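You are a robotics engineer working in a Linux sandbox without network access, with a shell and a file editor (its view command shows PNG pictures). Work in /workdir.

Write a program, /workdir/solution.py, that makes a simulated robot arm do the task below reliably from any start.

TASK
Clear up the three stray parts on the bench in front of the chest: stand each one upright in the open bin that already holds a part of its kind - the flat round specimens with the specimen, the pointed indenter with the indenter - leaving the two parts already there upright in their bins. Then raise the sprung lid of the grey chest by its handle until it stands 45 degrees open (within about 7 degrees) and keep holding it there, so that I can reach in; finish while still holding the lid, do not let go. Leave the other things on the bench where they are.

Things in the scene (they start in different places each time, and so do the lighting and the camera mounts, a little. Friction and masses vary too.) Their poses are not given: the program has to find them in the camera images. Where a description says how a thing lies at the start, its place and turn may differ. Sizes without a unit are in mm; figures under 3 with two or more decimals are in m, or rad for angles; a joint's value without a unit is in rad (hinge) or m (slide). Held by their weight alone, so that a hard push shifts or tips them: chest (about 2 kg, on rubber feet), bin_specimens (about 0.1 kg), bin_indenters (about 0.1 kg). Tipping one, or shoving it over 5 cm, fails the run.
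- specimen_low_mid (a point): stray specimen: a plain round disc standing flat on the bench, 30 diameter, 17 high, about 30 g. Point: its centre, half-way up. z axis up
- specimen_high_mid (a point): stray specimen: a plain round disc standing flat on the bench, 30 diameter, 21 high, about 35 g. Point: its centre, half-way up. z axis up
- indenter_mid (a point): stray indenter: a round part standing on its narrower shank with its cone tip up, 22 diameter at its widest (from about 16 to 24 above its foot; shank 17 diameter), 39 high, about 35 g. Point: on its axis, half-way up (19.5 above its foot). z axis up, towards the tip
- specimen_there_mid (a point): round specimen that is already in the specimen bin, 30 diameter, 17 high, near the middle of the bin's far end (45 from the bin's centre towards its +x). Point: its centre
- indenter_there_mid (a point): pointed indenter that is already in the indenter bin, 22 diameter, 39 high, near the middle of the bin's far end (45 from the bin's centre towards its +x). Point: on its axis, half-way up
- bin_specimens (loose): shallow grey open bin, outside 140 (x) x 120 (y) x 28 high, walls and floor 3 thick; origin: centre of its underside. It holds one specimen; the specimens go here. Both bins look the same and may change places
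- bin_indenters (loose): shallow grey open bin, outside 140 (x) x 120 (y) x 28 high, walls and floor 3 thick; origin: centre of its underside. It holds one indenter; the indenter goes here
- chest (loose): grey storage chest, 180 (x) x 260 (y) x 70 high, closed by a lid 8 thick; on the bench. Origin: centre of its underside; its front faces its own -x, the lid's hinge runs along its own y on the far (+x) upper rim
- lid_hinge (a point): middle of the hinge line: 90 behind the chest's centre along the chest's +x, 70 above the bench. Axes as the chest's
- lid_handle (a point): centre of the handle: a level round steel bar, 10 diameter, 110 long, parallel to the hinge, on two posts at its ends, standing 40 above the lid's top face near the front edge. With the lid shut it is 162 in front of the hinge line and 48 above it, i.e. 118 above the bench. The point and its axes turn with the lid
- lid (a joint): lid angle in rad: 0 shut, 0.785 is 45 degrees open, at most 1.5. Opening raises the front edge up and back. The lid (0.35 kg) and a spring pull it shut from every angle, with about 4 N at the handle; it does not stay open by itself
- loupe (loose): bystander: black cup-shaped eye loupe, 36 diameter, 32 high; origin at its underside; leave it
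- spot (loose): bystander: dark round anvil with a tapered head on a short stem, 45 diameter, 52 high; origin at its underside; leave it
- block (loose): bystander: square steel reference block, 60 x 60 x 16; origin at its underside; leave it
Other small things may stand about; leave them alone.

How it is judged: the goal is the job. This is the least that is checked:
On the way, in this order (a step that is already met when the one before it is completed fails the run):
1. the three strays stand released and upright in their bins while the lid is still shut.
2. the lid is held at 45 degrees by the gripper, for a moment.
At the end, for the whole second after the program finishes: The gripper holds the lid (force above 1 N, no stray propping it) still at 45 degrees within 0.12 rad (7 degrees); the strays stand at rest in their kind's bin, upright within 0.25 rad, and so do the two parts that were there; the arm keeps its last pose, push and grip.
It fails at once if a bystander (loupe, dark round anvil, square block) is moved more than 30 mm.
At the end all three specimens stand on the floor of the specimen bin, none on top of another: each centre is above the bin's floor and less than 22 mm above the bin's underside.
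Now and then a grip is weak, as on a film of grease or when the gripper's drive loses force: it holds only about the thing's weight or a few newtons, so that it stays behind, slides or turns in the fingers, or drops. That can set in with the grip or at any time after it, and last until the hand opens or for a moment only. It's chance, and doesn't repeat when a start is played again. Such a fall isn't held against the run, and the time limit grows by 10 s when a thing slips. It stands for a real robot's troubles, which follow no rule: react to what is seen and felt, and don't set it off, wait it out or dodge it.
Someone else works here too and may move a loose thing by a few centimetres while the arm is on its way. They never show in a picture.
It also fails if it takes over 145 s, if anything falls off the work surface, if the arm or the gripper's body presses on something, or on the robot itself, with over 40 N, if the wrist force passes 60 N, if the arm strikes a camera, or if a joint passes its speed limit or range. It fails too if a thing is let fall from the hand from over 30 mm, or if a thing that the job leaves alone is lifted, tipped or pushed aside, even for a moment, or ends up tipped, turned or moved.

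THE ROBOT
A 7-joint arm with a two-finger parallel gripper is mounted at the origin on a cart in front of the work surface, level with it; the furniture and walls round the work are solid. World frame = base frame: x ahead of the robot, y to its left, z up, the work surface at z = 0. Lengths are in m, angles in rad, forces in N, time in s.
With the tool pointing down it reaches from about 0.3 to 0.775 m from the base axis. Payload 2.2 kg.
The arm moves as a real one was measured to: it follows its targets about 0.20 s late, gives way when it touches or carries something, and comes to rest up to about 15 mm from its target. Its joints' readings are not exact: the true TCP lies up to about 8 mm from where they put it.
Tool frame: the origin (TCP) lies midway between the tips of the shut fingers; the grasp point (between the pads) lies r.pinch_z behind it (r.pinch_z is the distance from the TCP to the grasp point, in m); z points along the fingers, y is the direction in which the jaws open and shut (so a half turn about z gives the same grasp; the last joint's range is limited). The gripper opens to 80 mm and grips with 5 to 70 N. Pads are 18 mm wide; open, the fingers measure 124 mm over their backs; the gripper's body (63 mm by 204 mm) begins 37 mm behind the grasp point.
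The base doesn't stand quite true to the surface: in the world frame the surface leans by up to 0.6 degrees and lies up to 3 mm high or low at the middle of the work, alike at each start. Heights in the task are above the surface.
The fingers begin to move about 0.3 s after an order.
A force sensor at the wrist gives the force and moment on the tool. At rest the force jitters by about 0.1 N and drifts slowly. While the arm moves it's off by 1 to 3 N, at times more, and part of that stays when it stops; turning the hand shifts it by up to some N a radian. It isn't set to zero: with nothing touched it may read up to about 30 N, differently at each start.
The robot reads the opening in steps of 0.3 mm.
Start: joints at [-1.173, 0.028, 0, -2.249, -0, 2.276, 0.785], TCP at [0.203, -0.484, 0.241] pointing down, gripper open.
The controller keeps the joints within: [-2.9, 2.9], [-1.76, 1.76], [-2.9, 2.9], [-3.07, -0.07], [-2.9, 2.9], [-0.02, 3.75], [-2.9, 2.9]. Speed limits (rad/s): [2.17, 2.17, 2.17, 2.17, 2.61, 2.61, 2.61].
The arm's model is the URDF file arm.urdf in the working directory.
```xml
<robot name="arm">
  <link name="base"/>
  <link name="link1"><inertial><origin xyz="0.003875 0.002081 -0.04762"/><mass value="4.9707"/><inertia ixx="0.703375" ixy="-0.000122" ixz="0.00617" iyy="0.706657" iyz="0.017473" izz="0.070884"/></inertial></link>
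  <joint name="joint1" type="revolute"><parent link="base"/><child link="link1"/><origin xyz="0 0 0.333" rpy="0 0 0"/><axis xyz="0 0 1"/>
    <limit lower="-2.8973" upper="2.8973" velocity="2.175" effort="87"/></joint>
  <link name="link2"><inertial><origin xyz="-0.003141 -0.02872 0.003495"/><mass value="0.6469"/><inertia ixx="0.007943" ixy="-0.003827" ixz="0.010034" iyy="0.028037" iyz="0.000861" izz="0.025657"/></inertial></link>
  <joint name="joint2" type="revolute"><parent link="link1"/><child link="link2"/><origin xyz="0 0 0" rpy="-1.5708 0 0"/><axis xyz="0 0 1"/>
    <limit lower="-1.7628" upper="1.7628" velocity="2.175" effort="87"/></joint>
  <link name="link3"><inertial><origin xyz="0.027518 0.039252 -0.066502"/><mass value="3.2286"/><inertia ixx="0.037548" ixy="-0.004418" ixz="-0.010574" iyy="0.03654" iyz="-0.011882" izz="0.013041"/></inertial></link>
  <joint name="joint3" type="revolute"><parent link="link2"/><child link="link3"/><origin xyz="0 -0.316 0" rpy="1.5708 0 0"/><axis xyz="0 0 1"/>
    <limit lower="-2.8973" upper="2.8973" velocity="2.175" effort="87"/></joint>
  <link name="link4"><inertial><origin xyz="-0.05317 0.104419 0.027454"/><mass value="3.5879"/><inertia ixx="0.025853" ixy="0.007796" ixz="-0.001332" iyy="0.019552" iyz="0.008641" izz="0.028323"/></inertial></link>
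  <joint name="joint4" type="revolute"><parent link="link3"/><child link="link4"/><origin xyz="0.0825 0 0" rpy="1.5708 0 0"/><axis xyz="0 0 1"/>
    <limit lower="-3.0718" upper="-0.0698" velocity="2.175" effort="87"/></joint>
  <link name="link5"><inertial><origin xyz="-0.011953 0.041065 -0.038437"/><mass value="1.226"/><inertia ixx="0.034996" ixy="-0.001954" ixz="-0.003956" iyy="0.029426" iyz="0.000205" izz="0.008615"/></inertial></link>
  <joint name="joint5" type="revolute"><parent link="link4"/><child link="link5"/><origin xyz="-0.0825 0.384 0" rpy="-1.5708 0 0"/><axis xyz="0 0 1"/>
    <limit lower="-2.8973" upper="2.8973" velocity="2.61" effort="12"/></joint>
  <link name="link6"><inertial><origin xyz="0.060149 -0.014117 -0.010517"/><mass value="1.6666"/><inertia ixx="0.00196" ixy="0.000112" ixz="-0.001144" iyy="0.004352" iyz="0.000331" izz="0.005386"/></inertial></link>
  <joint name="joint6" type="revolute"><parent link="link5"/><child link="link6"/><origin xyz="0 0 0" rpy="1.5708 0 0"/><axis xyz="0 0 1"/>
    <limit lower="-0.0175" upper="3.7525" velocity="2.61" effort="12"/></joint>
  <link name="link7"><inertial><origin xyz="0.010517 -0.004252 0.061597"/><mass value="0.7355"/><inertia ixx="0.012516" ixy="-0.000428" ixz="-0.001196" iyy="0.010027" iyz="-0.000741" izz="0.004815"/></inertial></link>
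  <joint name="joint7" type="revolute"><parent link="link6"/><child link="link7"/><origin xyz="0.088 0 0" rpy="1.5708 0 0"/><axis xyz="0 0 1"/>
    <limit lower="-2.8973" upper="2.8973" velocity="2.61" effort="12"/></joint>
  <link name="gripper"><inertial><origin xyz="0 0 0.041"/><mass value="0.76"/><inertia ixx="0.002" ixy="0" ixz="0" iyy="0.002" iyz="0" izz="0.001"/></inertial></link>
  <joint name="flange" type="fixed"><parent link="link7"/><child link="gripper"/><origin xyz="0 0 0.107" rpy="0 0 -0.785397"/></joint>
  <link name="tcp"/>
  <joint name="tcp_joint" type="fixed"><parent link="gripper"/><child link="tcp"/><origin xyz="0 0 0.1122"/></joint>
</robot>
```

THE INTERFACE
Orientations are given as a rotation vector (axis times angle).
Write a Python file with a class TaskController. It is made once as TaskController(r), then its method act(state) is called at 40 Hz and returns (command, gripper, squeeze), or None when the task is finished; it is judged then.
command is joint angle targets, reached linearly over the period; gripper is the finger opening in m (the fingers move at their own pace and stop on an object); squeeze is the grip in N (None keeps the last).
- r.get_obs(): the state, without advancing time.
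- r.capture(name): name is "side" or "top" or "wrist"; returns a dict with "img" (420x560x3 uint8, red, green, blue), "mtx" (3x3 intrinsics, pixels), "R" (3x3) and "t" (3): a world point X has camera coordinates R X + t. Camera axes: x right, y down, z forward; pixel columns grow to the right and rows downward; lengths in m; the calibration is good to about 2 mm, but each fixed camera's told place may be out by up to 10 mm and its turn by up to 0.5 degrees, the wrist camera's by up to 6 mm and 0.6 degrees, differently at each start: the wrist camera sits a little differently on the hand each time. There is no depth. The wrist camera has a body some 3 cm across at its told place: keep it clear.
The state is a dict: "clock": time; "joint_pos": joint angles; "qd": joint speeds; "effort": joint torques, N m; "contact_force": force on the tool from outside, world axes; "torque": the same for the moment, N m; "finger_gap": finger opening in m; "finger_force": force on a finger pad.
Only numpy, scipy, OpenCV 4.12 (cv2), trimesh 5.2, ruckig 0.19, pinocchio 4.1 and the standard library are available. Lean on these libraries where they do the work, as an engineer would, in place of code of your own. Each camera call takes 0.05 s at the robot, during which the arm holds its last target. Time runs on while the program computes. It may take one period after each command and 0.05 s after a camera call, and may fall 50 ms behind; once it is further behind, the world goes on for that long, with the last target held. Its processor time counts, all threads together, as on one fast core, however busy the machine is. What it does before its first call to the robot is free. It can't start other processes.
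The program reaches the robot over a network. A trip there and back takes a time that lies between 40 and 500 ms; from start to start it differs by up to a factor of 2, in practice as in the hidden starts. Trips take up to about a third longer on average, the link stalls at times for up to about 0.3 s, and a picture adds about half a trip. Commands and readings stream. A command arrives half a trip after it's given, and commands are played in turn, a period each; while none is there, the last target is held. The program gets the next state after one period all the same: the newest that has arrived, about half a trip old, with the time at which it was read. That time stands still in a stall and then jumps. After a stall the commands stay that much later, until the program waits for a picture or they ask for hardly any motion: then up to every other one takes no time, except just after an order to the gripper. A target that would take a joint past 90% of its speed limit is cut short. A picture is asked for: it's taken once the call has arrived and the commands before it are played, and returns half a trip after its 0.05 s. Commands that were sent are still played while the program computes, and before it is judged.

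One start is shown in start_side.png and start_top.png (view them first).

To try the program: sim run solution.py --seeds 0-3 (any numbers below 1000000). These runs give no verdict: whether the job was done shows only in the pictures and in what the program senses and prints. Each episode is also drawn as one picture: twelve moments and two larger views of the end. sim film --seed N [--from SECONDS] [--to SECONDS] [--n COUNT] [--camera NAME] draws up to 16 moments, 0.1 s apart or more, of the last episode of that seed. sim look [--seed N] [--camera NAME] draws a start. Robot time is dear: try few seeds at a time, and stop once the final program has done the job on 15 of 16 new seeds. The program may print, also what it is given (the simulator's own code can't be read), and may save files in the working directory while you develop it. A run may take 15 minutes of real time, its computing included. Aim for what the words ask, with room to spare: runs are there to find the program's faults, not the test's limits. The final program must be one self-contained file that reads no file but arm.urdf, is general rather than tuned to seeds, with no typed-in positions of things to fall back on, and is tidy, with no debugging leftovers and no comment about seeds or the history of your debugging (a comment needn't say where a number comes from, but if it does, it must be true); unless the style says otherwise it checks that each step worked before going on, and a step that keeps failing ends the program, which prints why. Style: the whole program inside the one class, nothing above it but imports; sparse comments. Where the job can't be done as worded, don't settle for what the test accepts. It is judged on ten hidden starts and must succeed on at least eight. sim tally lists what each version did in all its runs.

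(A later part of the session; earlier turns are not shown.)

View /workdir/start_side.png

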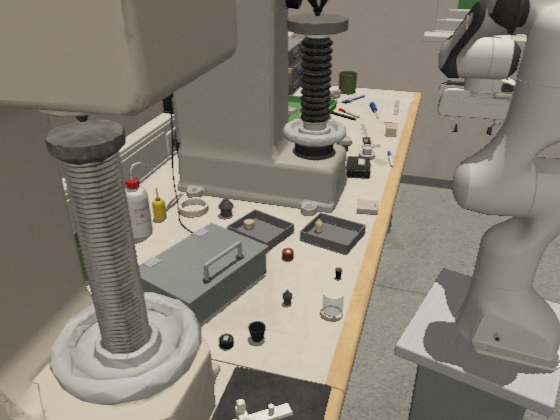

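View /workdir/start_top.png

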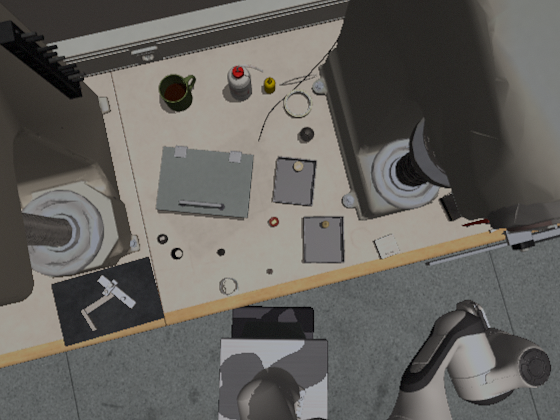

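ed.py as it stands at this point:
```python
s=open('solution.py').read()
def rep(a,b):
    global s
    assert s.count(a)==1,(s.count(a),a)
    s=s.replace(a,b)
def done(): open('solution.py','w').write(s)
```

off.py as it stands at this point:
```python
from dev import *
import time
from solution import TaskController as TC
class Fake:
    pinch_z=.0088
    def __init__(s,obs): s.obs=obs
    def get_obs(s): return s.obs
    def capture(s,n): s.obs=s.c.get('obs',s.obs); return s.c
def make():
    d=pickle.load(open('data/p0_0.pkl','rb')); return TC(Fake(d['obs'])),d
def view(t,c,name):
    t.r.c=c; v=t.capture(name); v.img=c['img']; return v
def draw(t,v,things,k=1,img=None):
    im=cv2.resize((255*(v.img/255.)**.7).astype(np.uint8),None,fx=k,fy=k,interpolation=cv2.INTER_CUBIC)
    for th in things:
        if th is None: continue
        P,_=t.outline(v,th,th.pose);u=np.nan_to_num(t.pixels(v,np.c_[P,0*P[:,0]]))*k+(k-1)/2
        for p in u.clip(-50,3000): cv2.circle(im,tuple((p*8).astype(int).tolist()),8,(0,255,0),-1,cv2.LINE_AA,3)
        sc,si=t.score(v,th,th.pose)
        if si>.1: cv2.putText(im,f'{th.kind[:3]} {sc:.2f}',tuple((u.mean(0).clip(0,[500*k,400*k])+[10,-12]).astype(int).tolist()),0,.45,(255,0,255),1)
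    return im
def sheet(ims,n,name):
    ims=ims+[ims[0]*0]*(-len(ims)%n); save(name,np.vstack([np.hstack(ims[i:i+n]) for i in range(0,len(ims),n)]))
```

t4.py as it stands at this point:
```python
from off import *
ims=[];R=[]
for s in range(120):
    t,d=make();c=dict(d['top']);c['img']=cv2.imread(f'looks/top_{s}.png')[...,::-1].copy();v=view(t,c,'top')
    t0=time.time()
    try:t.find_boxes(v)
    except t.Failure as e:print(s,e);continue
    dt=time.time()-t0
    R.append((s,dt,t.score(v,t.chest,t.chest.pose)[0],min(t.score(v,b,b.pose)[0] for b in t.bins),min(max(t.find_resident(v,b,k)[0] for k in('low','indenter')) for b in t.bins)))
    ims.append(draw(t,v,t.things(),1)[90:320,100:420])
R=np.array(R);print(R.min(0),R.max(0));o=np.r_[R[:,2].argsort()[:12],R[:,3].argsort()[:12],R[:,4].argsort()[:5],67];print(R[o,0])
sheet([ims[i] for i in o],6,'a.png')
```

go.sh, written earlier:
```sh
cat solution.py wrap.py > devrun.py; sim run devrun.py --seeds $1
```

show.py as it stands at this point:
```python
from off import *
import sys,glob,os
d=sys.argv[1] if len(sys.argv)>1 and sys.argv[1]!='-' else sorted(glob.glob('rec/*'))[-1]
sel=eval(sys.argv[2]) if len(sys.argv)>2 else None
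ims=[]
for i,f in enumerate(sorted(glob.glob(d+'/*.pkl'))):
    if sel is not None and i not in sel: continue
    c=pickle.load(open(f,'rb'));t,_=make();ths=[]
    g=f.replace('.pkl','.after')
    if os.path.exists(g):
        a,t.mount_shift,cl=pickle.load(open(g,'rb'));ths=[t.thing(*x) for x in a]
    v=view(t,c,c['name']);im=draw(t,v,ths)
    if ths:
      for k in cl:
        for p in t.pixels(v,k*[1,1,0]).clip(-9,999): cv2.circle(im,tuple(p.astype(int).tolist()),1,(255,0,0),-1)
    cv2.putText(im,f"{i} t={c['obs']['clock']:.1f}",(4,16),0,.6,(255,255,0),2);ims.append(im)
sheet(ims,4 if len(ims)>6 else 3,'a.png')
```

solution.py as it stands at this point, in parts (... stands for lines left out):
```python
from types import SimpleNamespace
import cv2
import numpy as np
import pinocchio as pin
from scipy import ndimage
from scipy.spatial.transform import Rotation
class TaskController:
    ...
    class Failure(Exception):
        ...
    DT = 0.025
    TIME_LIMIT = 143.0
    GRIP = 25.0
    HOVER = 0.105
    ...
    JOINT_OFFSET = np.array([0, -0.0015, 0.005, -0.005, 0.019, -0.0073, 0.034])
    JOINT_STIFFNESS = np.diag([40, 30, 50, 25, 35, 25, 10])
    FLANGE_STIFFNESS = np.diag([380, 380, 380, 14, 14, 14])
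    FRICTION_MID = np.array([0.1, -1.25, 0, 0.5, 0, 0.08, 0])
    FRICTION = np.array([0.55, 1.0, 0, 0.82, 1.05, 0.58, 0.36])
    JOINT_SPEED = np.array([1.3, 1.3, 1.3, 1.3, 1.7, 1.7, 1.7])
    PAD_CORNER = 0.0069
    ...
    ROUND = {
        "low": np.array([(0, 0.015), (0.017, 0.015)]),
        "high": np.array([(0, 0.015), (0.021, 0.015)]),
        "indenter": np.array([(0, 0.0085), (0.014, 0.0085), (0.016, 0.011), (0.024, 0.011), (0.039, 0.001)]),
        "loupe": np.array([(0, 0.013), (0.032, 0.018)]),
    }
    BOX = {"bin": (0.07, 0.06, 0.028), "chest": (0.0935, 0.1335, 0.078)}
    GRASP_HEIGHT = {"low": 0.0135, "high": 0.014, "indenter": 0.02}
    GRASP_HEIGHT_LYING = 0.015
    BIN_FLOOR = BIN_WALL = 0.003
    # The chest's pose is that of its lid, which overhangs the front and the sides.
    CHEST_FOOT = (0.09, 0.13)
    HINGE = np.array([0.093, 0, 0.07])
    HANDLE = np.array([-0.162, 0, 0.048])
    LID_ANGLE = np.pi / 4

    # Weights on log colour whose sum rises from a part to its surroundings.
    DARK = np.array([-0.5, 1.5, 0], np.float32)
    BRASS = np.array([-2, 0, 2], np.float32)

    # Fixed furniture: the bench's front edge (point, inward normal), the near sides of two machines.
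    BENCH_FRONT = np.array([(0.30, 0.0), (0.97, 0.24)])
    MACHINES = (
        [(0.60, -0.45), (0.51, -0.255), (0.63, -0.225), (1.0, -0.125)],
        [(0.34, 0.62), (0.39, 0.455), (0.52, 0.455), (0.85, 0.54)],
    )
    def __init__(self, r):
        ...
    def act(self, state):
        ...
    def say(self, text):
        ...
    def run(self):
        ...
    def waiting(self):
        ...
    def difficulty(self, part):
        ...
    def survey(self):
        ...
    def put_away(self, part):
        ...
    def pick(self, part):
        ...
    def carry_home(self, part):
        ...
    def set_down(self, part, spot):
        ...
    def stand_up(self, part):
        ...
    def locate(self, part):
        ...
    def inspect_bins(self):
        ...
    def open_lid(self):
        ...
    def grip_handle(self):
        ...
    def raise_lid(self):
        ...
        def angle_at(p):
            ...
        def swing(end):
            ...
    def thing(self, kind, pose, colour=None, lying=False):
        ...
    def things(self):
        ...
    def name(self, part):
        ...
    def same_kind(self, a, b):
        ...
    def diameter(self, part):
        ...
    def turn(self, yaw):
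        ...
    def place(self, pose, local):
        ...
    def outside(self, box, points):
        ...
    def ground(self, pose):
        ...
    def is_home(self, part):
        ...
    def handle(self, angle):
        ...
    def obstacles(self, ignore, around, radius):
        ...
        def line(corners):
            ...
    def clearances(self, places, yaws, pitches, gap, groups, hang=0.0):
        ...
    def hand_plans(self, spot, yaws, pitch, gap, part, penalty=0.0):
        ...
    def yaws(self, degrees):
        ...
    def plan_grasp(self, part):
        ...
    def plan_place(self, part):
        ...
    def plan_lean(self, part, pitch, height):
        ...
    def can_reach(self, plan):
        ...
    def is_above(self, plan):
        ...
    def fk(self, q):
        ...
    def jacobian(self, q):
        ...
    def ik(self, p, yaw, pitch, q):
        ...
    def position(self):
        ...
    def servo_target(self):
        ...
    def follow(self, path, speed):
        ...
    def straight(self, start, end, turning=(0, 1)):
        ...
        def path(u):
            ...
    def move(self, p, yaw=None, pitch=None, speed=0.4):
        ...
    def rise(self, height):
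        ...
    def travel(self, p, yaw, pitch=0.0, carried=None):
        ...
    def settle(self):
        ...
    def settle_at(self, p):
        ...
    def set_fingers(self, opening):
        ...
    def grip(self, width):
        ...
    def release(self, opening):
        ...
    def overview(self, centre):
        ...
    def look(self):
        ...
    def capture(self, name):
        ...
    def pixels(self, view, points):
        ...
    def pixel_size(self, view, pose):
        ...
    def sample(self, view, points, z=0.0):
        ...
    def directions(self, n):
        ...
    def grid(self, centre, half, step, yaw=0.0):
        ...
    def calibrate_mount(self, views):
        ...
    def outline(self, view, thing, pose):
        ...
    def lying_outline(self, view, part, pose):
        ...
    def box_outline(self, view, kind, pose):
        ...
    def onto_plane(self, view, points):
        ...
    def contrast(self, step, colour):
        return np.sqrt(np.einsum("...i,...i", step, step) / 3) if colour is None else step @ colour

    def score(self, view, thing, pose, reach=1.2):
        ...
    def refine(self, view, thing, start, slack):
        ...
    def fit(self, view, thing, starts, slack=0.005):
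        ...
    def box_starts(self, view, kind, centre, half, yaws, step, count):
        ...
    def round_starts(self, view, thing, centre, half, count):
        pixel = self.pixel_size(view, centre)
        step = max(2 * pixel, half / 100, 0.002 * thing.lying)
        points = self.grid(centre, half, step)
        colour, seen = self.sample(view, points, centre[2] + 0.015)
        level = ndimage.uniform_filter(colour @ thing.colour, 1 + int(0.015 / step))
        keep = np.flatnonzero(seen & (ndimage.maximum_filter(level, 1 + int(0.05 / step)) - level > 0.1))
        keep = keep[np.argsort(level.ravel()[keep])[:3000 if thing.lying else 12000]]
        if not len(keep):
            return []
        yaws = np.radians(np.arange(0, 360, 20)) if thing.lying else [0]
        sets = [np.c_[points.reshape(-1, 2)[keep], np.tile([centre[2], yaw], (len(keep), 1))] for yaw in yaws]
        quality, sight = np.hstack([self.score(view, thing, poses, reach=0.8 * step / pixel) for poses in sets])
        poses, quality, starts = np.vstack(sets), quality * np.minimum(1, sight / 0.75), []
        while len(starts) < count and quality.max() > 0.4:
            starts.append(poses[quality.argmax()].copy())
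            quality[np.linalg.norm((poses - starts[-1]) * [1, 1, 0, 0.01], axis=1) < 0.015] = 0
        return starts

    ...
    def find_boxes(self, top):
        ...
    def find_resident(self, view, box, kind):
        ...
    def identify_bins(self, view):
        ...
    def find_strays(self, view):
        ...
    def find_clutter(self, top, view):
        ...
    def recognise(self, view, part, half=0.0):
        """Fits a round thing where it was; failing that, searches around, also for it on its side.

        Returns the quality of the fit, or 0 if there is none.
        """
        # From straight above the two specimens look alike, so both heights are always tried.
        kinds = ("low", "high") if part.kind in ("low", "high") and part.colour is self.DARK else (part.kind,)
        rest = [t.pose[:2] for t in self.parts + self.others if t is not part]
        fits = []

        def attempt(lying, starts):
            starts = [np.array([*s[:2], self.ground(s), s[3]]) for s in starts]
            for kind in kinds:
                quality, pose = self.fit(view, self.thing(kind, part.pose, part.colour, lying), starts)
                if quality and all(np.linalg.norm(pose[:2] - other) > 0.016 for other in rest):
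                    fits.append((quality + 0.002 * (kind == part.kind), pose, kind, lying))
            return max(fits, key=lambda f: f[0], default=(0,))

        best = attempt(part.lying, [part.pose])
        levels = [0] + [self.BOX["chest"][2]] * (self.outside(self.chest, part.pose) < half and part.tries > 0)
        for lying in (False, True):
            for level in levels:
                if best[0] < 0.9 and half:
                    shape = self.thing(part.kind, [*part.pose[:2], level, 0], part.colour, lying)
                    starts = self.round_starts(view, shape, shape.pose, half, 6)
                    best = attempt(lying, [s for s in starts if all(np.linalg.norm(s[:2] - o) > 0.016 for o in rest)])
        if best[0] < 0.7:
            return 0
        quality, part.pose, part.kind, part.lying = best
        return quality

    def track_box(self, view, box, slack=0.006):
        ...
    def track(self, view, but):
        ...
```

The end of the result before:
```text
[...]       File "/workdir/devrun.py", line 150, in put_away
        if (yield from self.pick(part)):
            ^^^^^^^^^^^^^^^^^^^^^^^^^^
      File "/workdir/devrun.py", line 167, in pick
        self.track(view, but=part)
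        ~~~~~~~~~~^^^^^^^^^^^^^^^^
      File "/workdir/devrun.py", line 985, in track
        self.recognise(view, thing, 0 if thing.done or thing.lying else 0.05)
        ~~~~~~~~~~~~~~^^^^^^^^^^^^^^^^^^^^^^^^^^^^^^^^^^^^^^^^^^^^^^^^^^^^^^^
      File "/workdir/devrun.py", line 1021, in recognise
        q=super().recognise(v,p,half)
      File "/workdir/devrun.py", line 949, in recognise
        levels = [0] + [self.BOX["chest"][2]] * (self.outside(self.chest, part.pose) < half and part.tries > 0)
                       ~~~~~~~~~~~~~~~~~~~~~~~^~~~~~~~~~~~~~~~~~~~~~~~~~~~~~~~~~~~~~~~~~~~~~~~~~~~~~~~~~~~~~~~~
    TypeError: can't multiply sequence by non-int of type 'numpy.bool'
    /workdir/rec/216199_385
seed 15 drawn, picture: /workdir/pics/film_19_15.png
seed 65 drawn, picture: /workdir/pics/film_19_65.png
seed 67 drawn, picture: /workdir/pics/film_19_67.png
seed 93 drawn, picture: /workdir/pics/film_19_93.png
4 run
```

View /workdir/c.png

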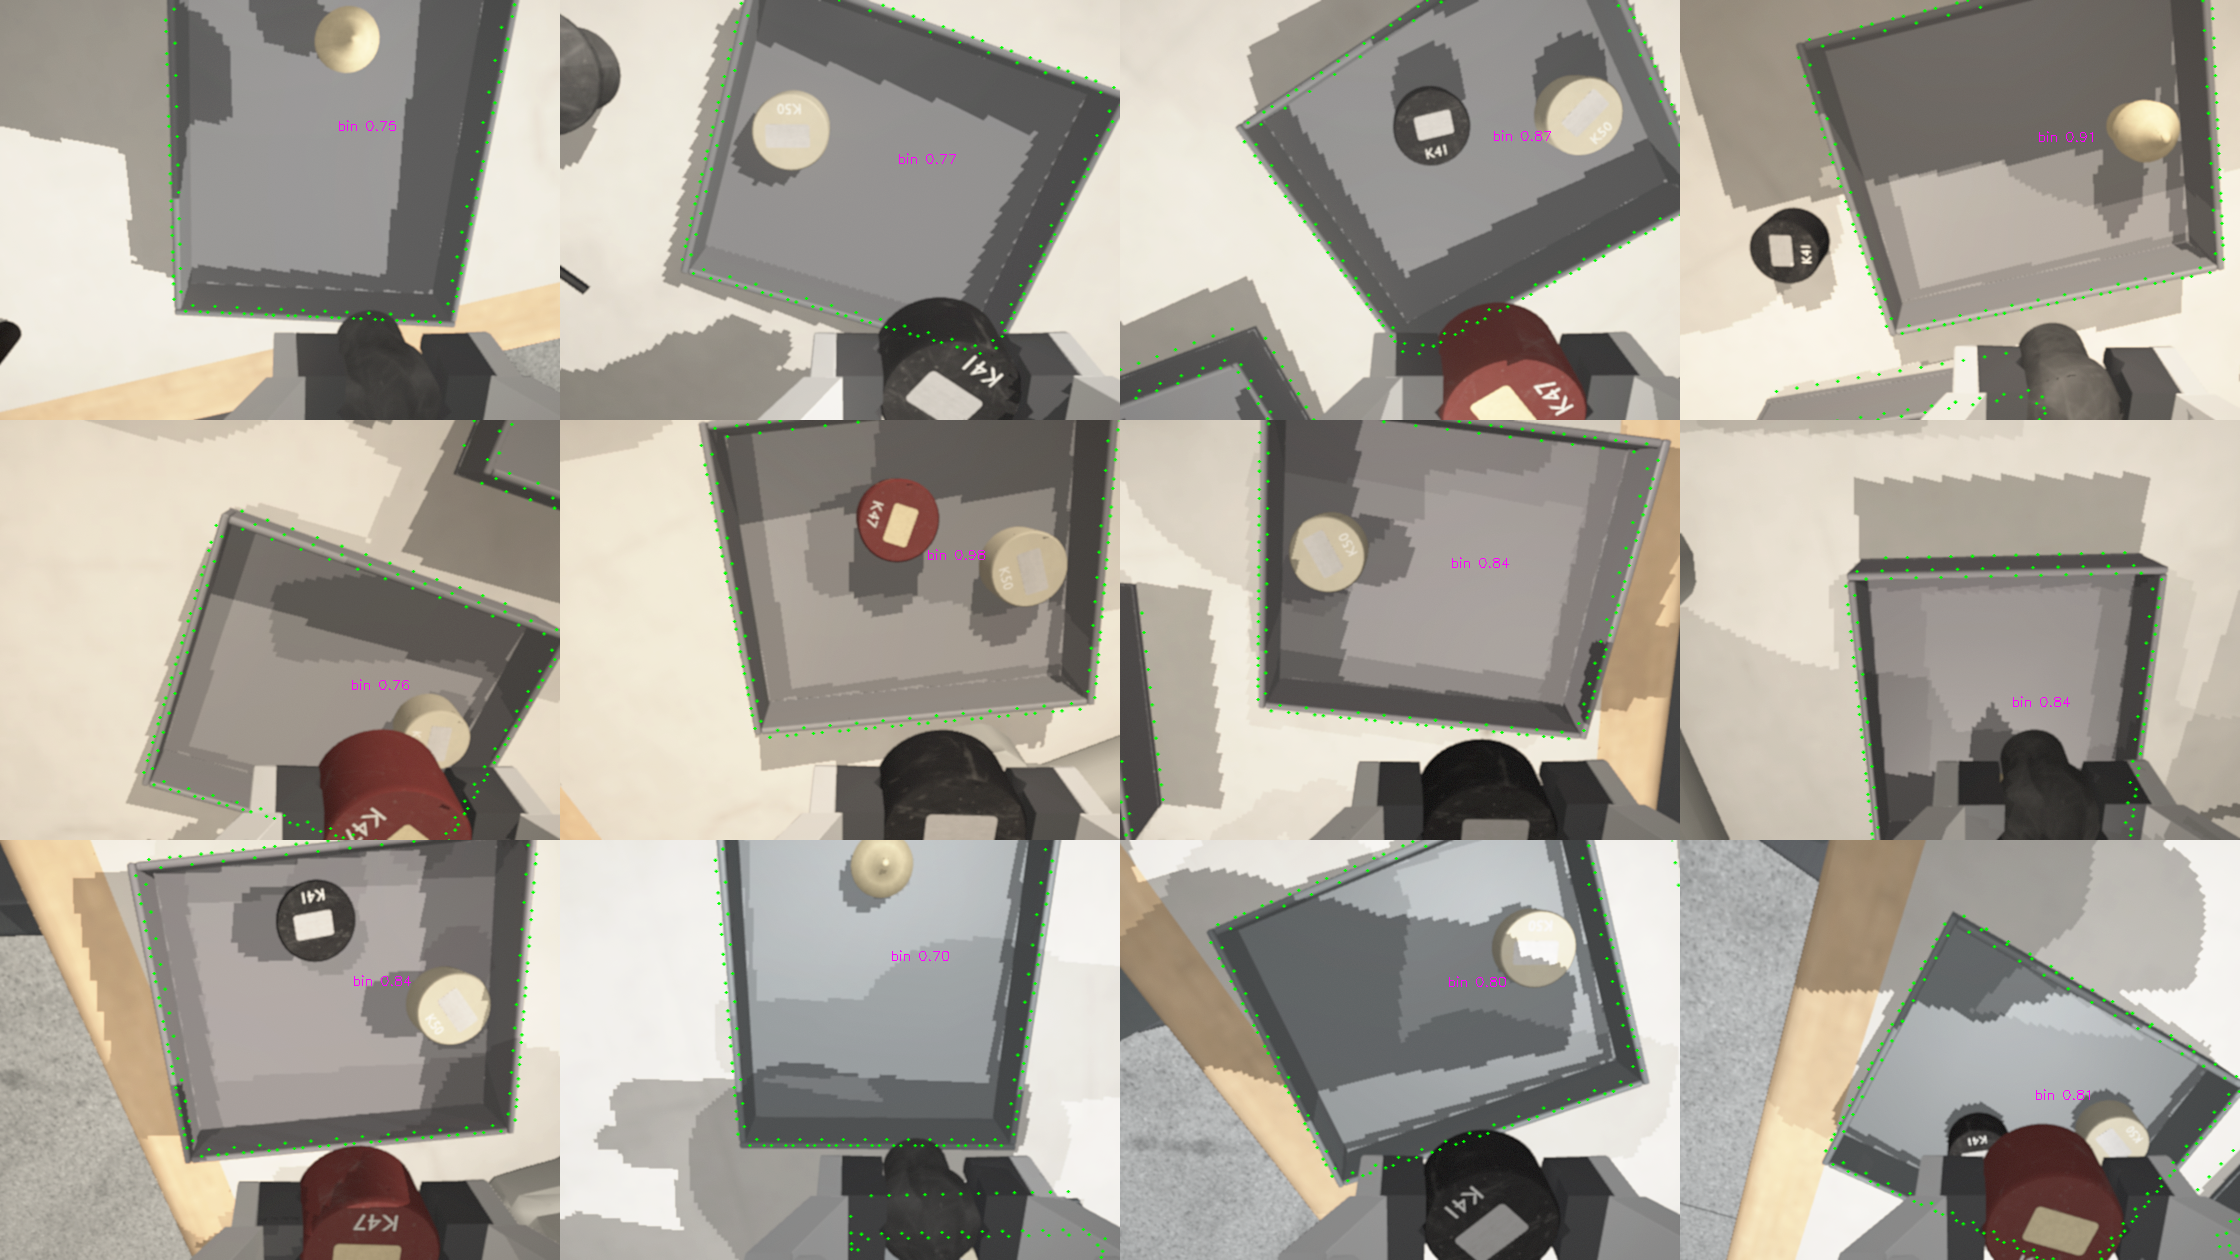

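```bash
cd /workdir; python3 - <<'E'
from ed import *
rep('''        levels = [0] + [self.BOX["chest"][2]] * (self.outside(self.chest, part.pose) < half and part.tries > 0)
''','''        levels = (0, self.BOX["chest"][2]) if part.tries and self.outside(self.chest, part.pose) < half else (0,)
''')
done()
E
cat > t7.py <<'E'
from off import *
import glob
ims=[]
for d in sorted(glob.glob('rec/*')):
    fs=sorted(glob.glob(d+'/*.pkl'))
    if len(fs)<3: continue
    C=[pickle.load(open(f,'rb')) for f in fs[:3]];t,_=make()
    top=view(t,C[0],'top');t.find_boxes(top);a=view(t,C[1],'wrist');b=view(t,C[2],'wrist');t.calibrate_mount([a,b])
    for x in [t.chest]+t.bins:t.track_box(a,x,.02)
    Q=[[t.find_resident(a,x,k) for k in('low','indenter')] for x in t.bins]
    print(d,np.array([[q for q,_ in r] for r in Q]).ravel().round(2),(1000*t.mount_shift).round(1))
    ims.append(draw(t,a,[max(r,key=lambda f:f[0])[1] for r in Q if max(q for q,_ in r)>0]+t.bins+[t.chest]))
sheet(ims[-12:],4,'a.png')
E
python3 t7.py
```

View /workdir/a.png

```text
rec/215091_963 [0.95 0.15 0.28 1.  ] [ 5.5 -1.9  2. ]
rec/215206_2182 [0.   0.99 0.84 0.  ] [ 0.3 -0.6 -4.1]
rec/215206_294 [0.35 1.   0.87 0.26] [4.  3.3 1.3]
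rec/215206_71 [0.88 0.   0.28 0.99] [ 6.3 -1.2  0. ]
rec/215206_885 [0.   0.99 0.92 0.32] [ 1.3 -1.1  2.7]
rec/215336_123 [0.25 0.99 0.84 0.04] [4.6 2.9 1. ]
rec/215336_1776 [0.37 1.   0.9  0.13] [-0.6  2.  -1.8]
rec/215336_2097 [0.92 0.31 0.34 0.99] [ 1.4 -1.1  2.3]
rec/215336_2575 [0.39 0.99 0.91 0.12] [ 2.9 -1.   5.6]
rec/216198_138 [0.32 0.99 0.93 0.14] [3.1 2.6 3.8]
rec/216198_2066 [0.85 0.31 0.   0.96] [-0.9 -3.3 -3.9]
rec/216199_385 [0.34 1.   0.85 0.  ] [ 5.9 -4.1 -1.6]
rec/216199_454 [0. 1. 0. 0.] [0.4 4.6 3.8]
```

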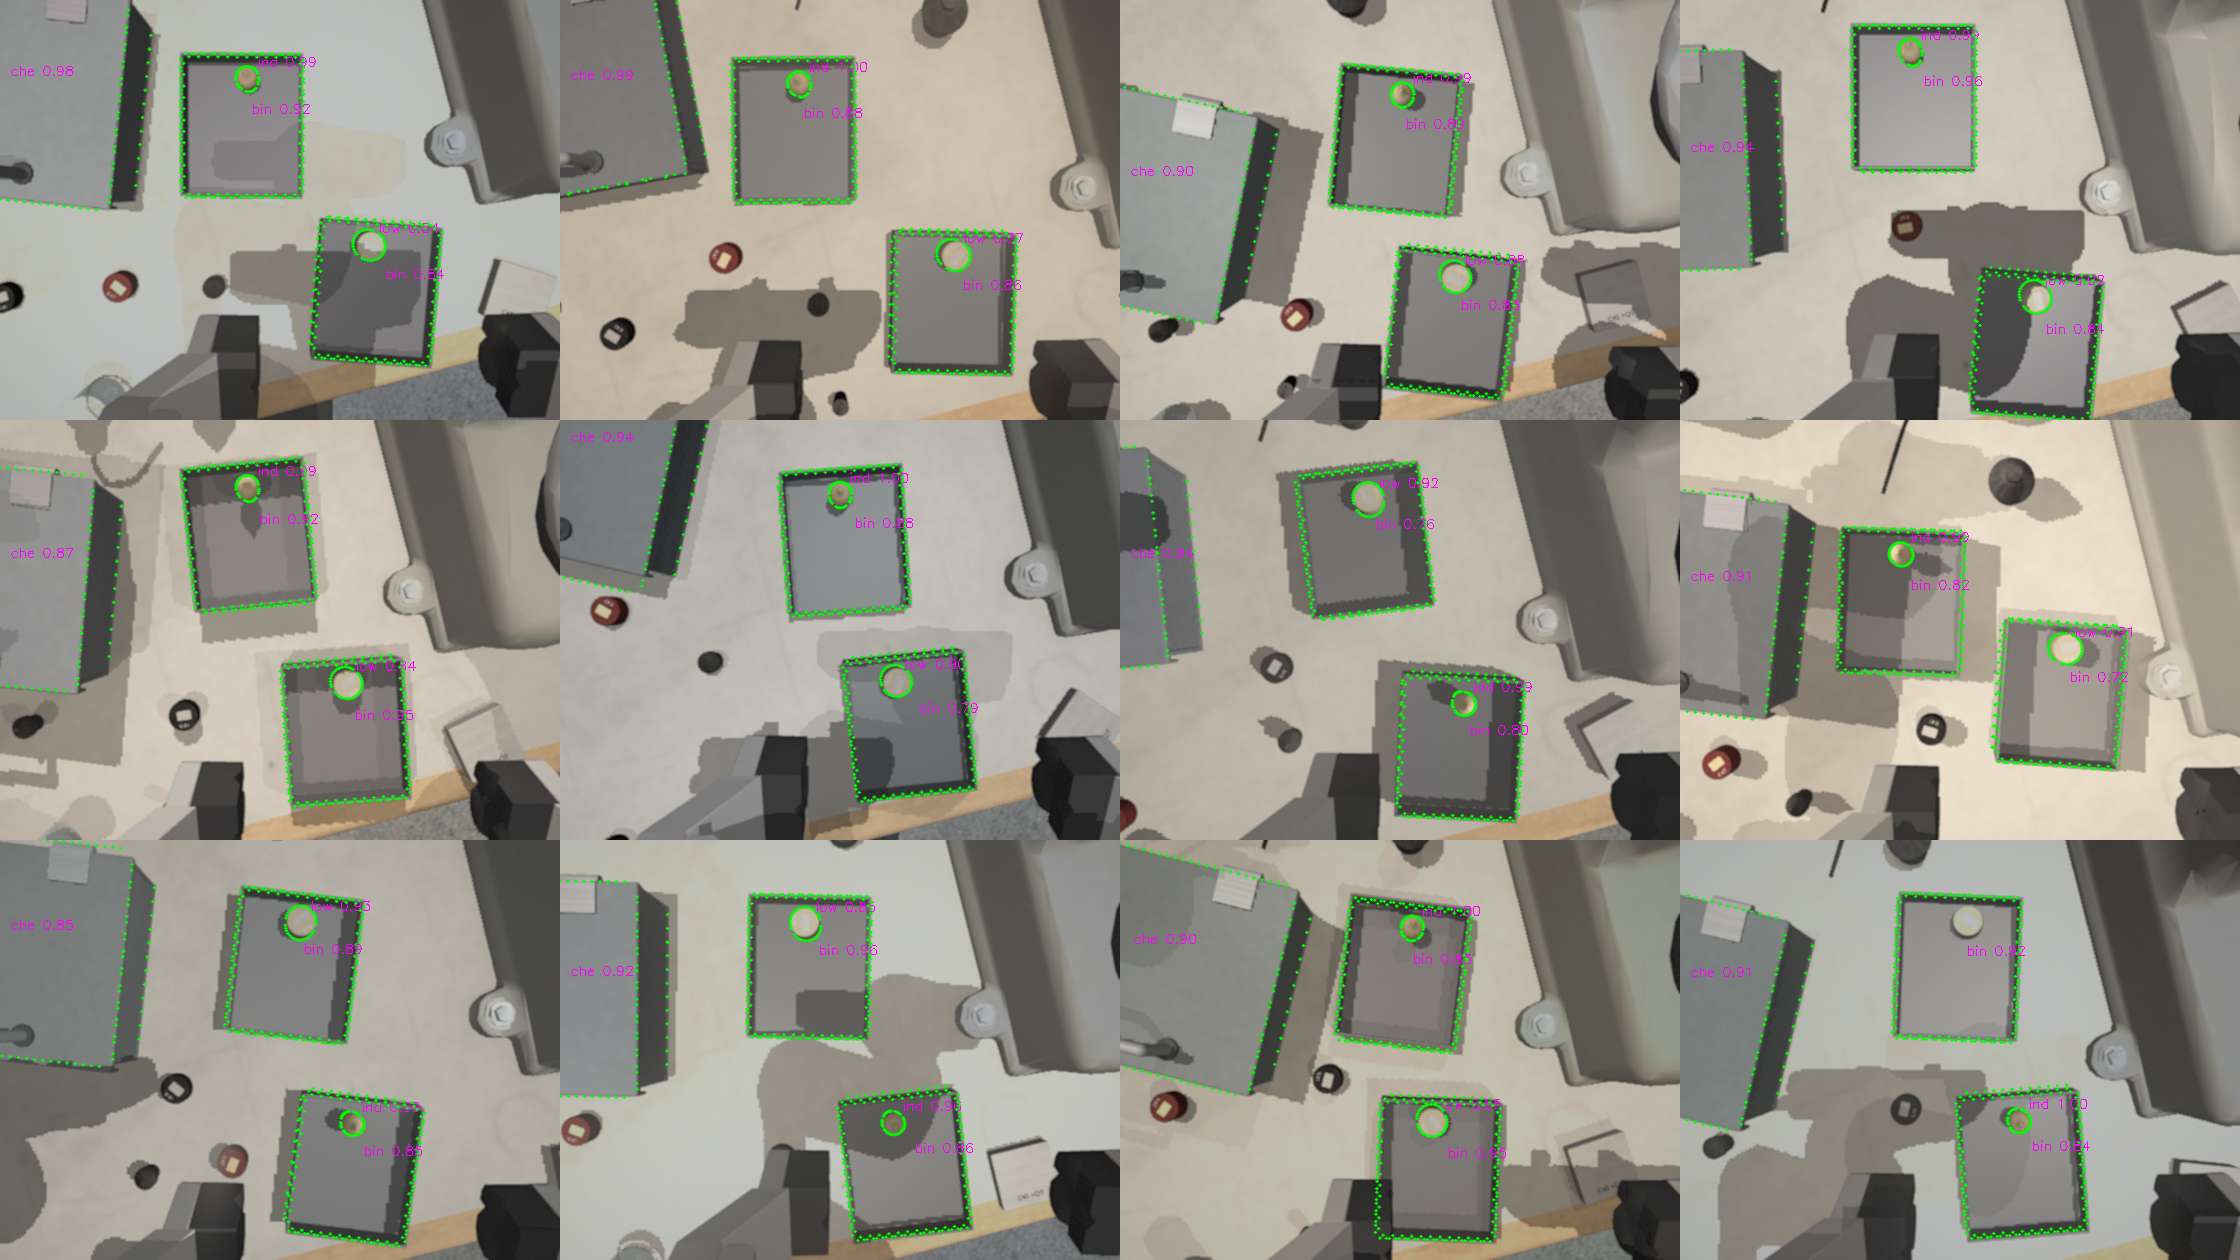

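```bash
cd /workdir; python3 - <<'E'
from ed import *
rep('''    # Weights on log colour whose sum rises from a part to its surroundings.
    DARK = np.array([-0.5, 1.5, 0], np.float32)
    BRASS = np.array([-2, 0, 2], np.float32)
''','''    # Weights on log colour; at least one row's sum rises from a part to its surroundings.
    DARK = np.array([(-0.5, 1.5, 0)], np.float32)
    BRASS = np.array([(-2, 0, 2), (-1, 0, 0)], np.float32)
''')
rep('''        return np.sqrt(np.einsum("...i,...i", step, step) / 3) if colour is None else step @ colour
''','''        if colour is None:
            return np.sqrt(np.einsum("...i,...i", step, step) / 3)
        return np.max([step @ weights for weights in colour], axis=0)
''')
rep("colour @ thing.colour, 1","colour @ thing.colour.sum(axis=0), 1")
done()
E
sed -i 's/ths=\[t.thing(\*x) for x in a\]/ths=[t.thing(x[0],x[1],None if x[2] is None else np.atleast_2d(x[2]),*x[3:]) for x in a]/' show.py
python3 t7.py; python3 t4.py;  sh go.sh 65,93,15,67 | cut -c1-200
```

```text
rec/215091_963 [0.96 0.59 0.52 1.  ] [ 5.5 -1.9  2. ]
rec/215206_2182 [0.43 0.99 0.84 0.64] [ 0.3 -0.6 -4.1]
rec/215206_294 [0.45 1.   0.87 0.66] [4.  3.3 1.3]
rec/215206_71 [0.89 0.56 0.55 0.99] [ 6.3 -1.2  0. ]
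rec/215206_885 [0.47 0.99 0.89 0.78] [ 1.3 -1.1  2.7]
rec/215336_123 [0.54 1.   0.88 0.61] [4.6 2.9 1. ]
rec/215336_1776 [0.51 1.   0.88 0.57] [-0.6  2.  -1.8]
rec/215336_2097 [0.94 0.62 0.47 1.  ] [ 1.4 -1.1  2.3]
rec/215336_2575 [0.94 0.56 0.55 1.  ] [ 2.9 -1.   5.6]
rec/216198_138 [0.4  0.99 0.81 0.61] [3.1 2.6 3.8]
rec/216198_2066 [0.78 0.63 0.38 0.96] [-0.9 -3.3 -3.9]
rec/216199_385 [0.54 1.   0.87 0.6 ] [ 5.9 -4.1 -1.6]
rec/216199_454 [0.42 1.   0.71 0.55] [0.4 4.6 3.8]
[0.     0.4931 0.5389 0.7574 0.8723] [119.       0.5986   0.9423   0.9617   0.9955]
[ 67. 117.  25.  86.  68.  33. 100.  96. 102. 114.  92.  22. 117.  86.  20.  97. 104.  24.  83.  58.  44. 107.  15. 116.  43.  95.  79.  15.   4.
  67.]
seed 65: ran (76.02 s, 2.55 s of it while the program computed)
  peaks (forces smoothed over 0.04 s; joint_speed as a share of its limit): {'wrist_N': 7.62, 'joint_speed': 0.65}; upsets: ['specimen_low was moved 23 mm at 8.5 s']
  printed:
    /workdir/rec/216337_138
    [ 12.2 s] grip at [418.9  40.9  13. ] plan [418.  41.  14.] yaw -1.31 pitch 0.00 room 23 cost 0.00 F [ 0.   0.1 -0. ] gap 29.5 25N
    [ 17.3 s] release at [608.    8.6  15.4] plan [608.   8.  16.] yaw -1.66 pitch 0.00 room 9 cost 0.25 F [-1.  -0.1  2.4]
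    [ 19.6 s] the high specimen stands in its bin
    [ 27.9 s]   recognise low 0.88 lying False [508. 117.   0.   0.]
    [ 33.0 s] grip at [509.  116.6  13.5] plan [507. 118.  14.] yaw 1.44 pitch 0.30 room 4 cost 1.04 F [ 0.3 -0.5  0.4] gap 29.3 25N
    [ 42.9 s] release at [603.1 -42.6  16.7] plan [603. -42.  16.] yaw -1.35 pitch 0.30 room 7 cost 0.54 F [-0.6  0.   2.5]
    [ 45.2 s] the low specimen stands in its bin
    [ 50.1 s] grip at [404.2 126.7  19.4] plan [403. 127.  20.] yaw -0.57 pitch 0.00 room 26 cost 0.00 F [ 0.5 -0.1  0.2] gap 20.7 25N
    [ 55.1 s] release at [394.8 -76.9  23. ] plan [392. -76.  22.] yaw -0.13 pitch 0.00 room 20 cost 0.01 F [-0.7 -0.3  3.9]
    [ 57.4 s] the indenter stands in its bin
    [ 69.2 s] grip at [553.3 272.5 117.8] plan [392. -76.  22.] yaw 1.46 pitch 0.00 room 20 cost 0.01 F [ 0.2 -0.6  0.1] gap 9.1 25N
    [ 73.0 s] holding the lid at 45.0 degrees
    mount [3.1 2.6 3.8]
seed 93: ran (86.58 s, 2.39 s of it while the program computed)
  peaks (forces smoothed over 0.04 s; joint_speed as a share of its limit): {'wrist_N': 7.74, 'joint_speed': 0.63}
  printed:
    /workdir/rec/216338_2066
    [ 13.8 s] grip at [421.3 -18.2  12.9] plan [420. -19.  14.] yaw -0.92 pitch 0.00 room 21 cost 0.00 F [ 0.4  0.4 -0.2] gap 29.5 25N
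    [ 19.0 s] release at [603.9 -68.9  15.5] plan [604. -70.  15.] yaw -1.88 pitch 0.00 room 11 cost 0.17 F [-0.7  0.4  2.6]
    [ 21.8 s] the low specimen stands in its bin
    [ 31.3 s] grip at [452.7 239.   19.5] plan [452. 238.  20.] yaw 3.14 pitch 0.00 room 8 cost 0.62 F [-0.1  0.4  0.4] gap 20.4 25N
    [ 37.5 s] release at [ 396.2 -147.1   23.7] plan [ 395. -147.   22.] yaw 3.14 pitch 0.00 room 17 cost 0.05 F [-1.5  1.1  4.8]
    [ 40.3 s] the indenter stands in its bin
    [ 46.0 s] grip at [451.2 185.2  13.7] plan [451. 184.  15.] yaw 3.14 pitch 0.00 room 10 cost 0.23 F [0.3 0.5 0.2] gap 29.5 25N
    [ 48.0 s] the high specimen slipped out of the fingers
    [ 48.0 s] release at [460.  179.4 161. ] plan [451. 184.  15.] yaw 3.10 pitch 0.00 room 10 cost 0.23 F [0.2 0.7 0.4]
    [ 55.3 s] grip at [452.4 185.   13.5] plan [451. 185.  14.] yaw 3.14 pitch 0.00 room 8 cost 0.39 F [-0.2  0.7  0.2] gap 29.5 25N
    [ 61.7 s] release at [604.8 -21.9  16.5] plan [604. -19.  16.] yaw 1.57 pitch 0.00 room 9 cost 0.25 F [-0.3  0.5  2.6]
    [ 64.5 s] the high specimen stands in its bin
    [ 66.4 s]   recognise low 0.71 lying False [663. -45.   3.   0.]
    [ 78.6 s] grip at [519.2 230.4 116.7] plan [604. -19.  16.] yaw 1.56 pitch 0.00 room 9 cost 0.25 F [0.3 0.5 0.3] gap 9.1 25N
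    [ 82.7 s] holding the lid at 45.1 degrees
    mount [-0.9 -3.3 -3.9]
seed 15: ran (44.63 s, 1.68 s of it while the program computed)
  peaks (forces smoothed over 0.04 s; joint_speed as a share of its limit): {'wrist_N': 6.5, 'joint_speed': 0.56}
  printed:
    /workdir/rec/216337_454
    [ 12.6 s] grip at [516.  -15.   13.2] plan [514. -16.  14.] yaw 0.96 pitch 0.00 room 19 cost 0.00 F [-0.3 -0.4  0.3] gap 29.3 25N
    [ 18.5 s] release at [645.3 -93.3  16. ] plan [645. -94.  17.] yaw 1.48 pitch 0.00 room 8 cost 0.28 F [-1.9 -0.3  4.9]
    [ 20.8 s] the low specimen stands in its bin
    [ 26.4 s] grip at [360.4 265.9  13.9] plan [359. 265.  14.] yaw 1.40 pitch 0.00 room 24 cost 0.00 F [-0.  -0.3  0.3] gap 29.5 25N
    [ 33.1 s] release at [647.1 -47.5  22.4] plan [647. -45.  17.] yaw 1.13 pitch 0.00 room 8 cost 0.47 F [-2.3  0.1  5.6]
    [ 35.4 s] the high specimen stands in its bin
    [ 41.0 s] grip at [480.2 170.3  20. ] plan [479. 170.  21.] yaw 2.92 pitch -0.30 room 14 cost 0.30 F [-0.  -0.2  0.4] gap 20.4 25N
    [ 41.7 s] giving up: cannot reach [ 0.451 -0.113  0.13 ]
    mount [0.4 4.6 3.8]
seed 67: ran (50.02 s, 1.82 s of it while the program computed)
  peaks (forces smoothed over 0.04 s; joint_speed as a share of its limit): {'wrist_N': 7.92, 'joint_speed': 0.55}
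  printed:
    /workdir/rec/216337_385
    [ 12.9 s] grip at [359.  304.4  19.7] plan [358. 304.  21.] yaw 0.09 pitch 0.00 room 22 cost 0.00 F [ 0.2 -0.1 -0.4] gap 20.7 25N
    [ 20.0 s] release at [613.2 -57.6  22.2] plan [613. -56.  22.] yaw -1.57 pitch 0.00 room 12 cost 0.20 F [-0.5  0.3  2.7]
    [ 22.5 s] the indenter stands in its bin
    [ 31.6 s] grip at [487.  156.2  13.1] plan [486. 157.  14.] yaw 2.88 pitch -0.30 room 17 cost 0.26 F [ 0.2 -0.2  0.7] gap 29.5 25N
    [ 37.8 s] release at [ 414.2 -141.9   17.5] plan [ 412. -142.   17.] yaw 1.31 pitch -0.30 room 12 cost 0.15 F [-0.7  0.2  3.4]
    [ 40.3 s] the high specimen stands in its bin
    [ 46.2 s] grip at [515.3  -7.1  13.4] plan [514.  -6.  14.] yaw 0.79 pitch 0.30 room 4 cost 0.92 F [ 0.2 -0.1  0.2] gap 29.3 25N
    [ 46.7 s] giving up: cannot reach [ 0.476 -0.038  0.093]
    mount [ 5.9 -4.1 -1.6]
seed 15 drawn, picture: /workdir/pics/film_23_15.png
seed 65 drawn, picture: /workdir/pics/film_23_65.png
seed 67 drawn, picture: /workdir/pics/film_23_67.png
seed 93 drawn, picture: /workdir/pics/film_23_93.png
4 run
```

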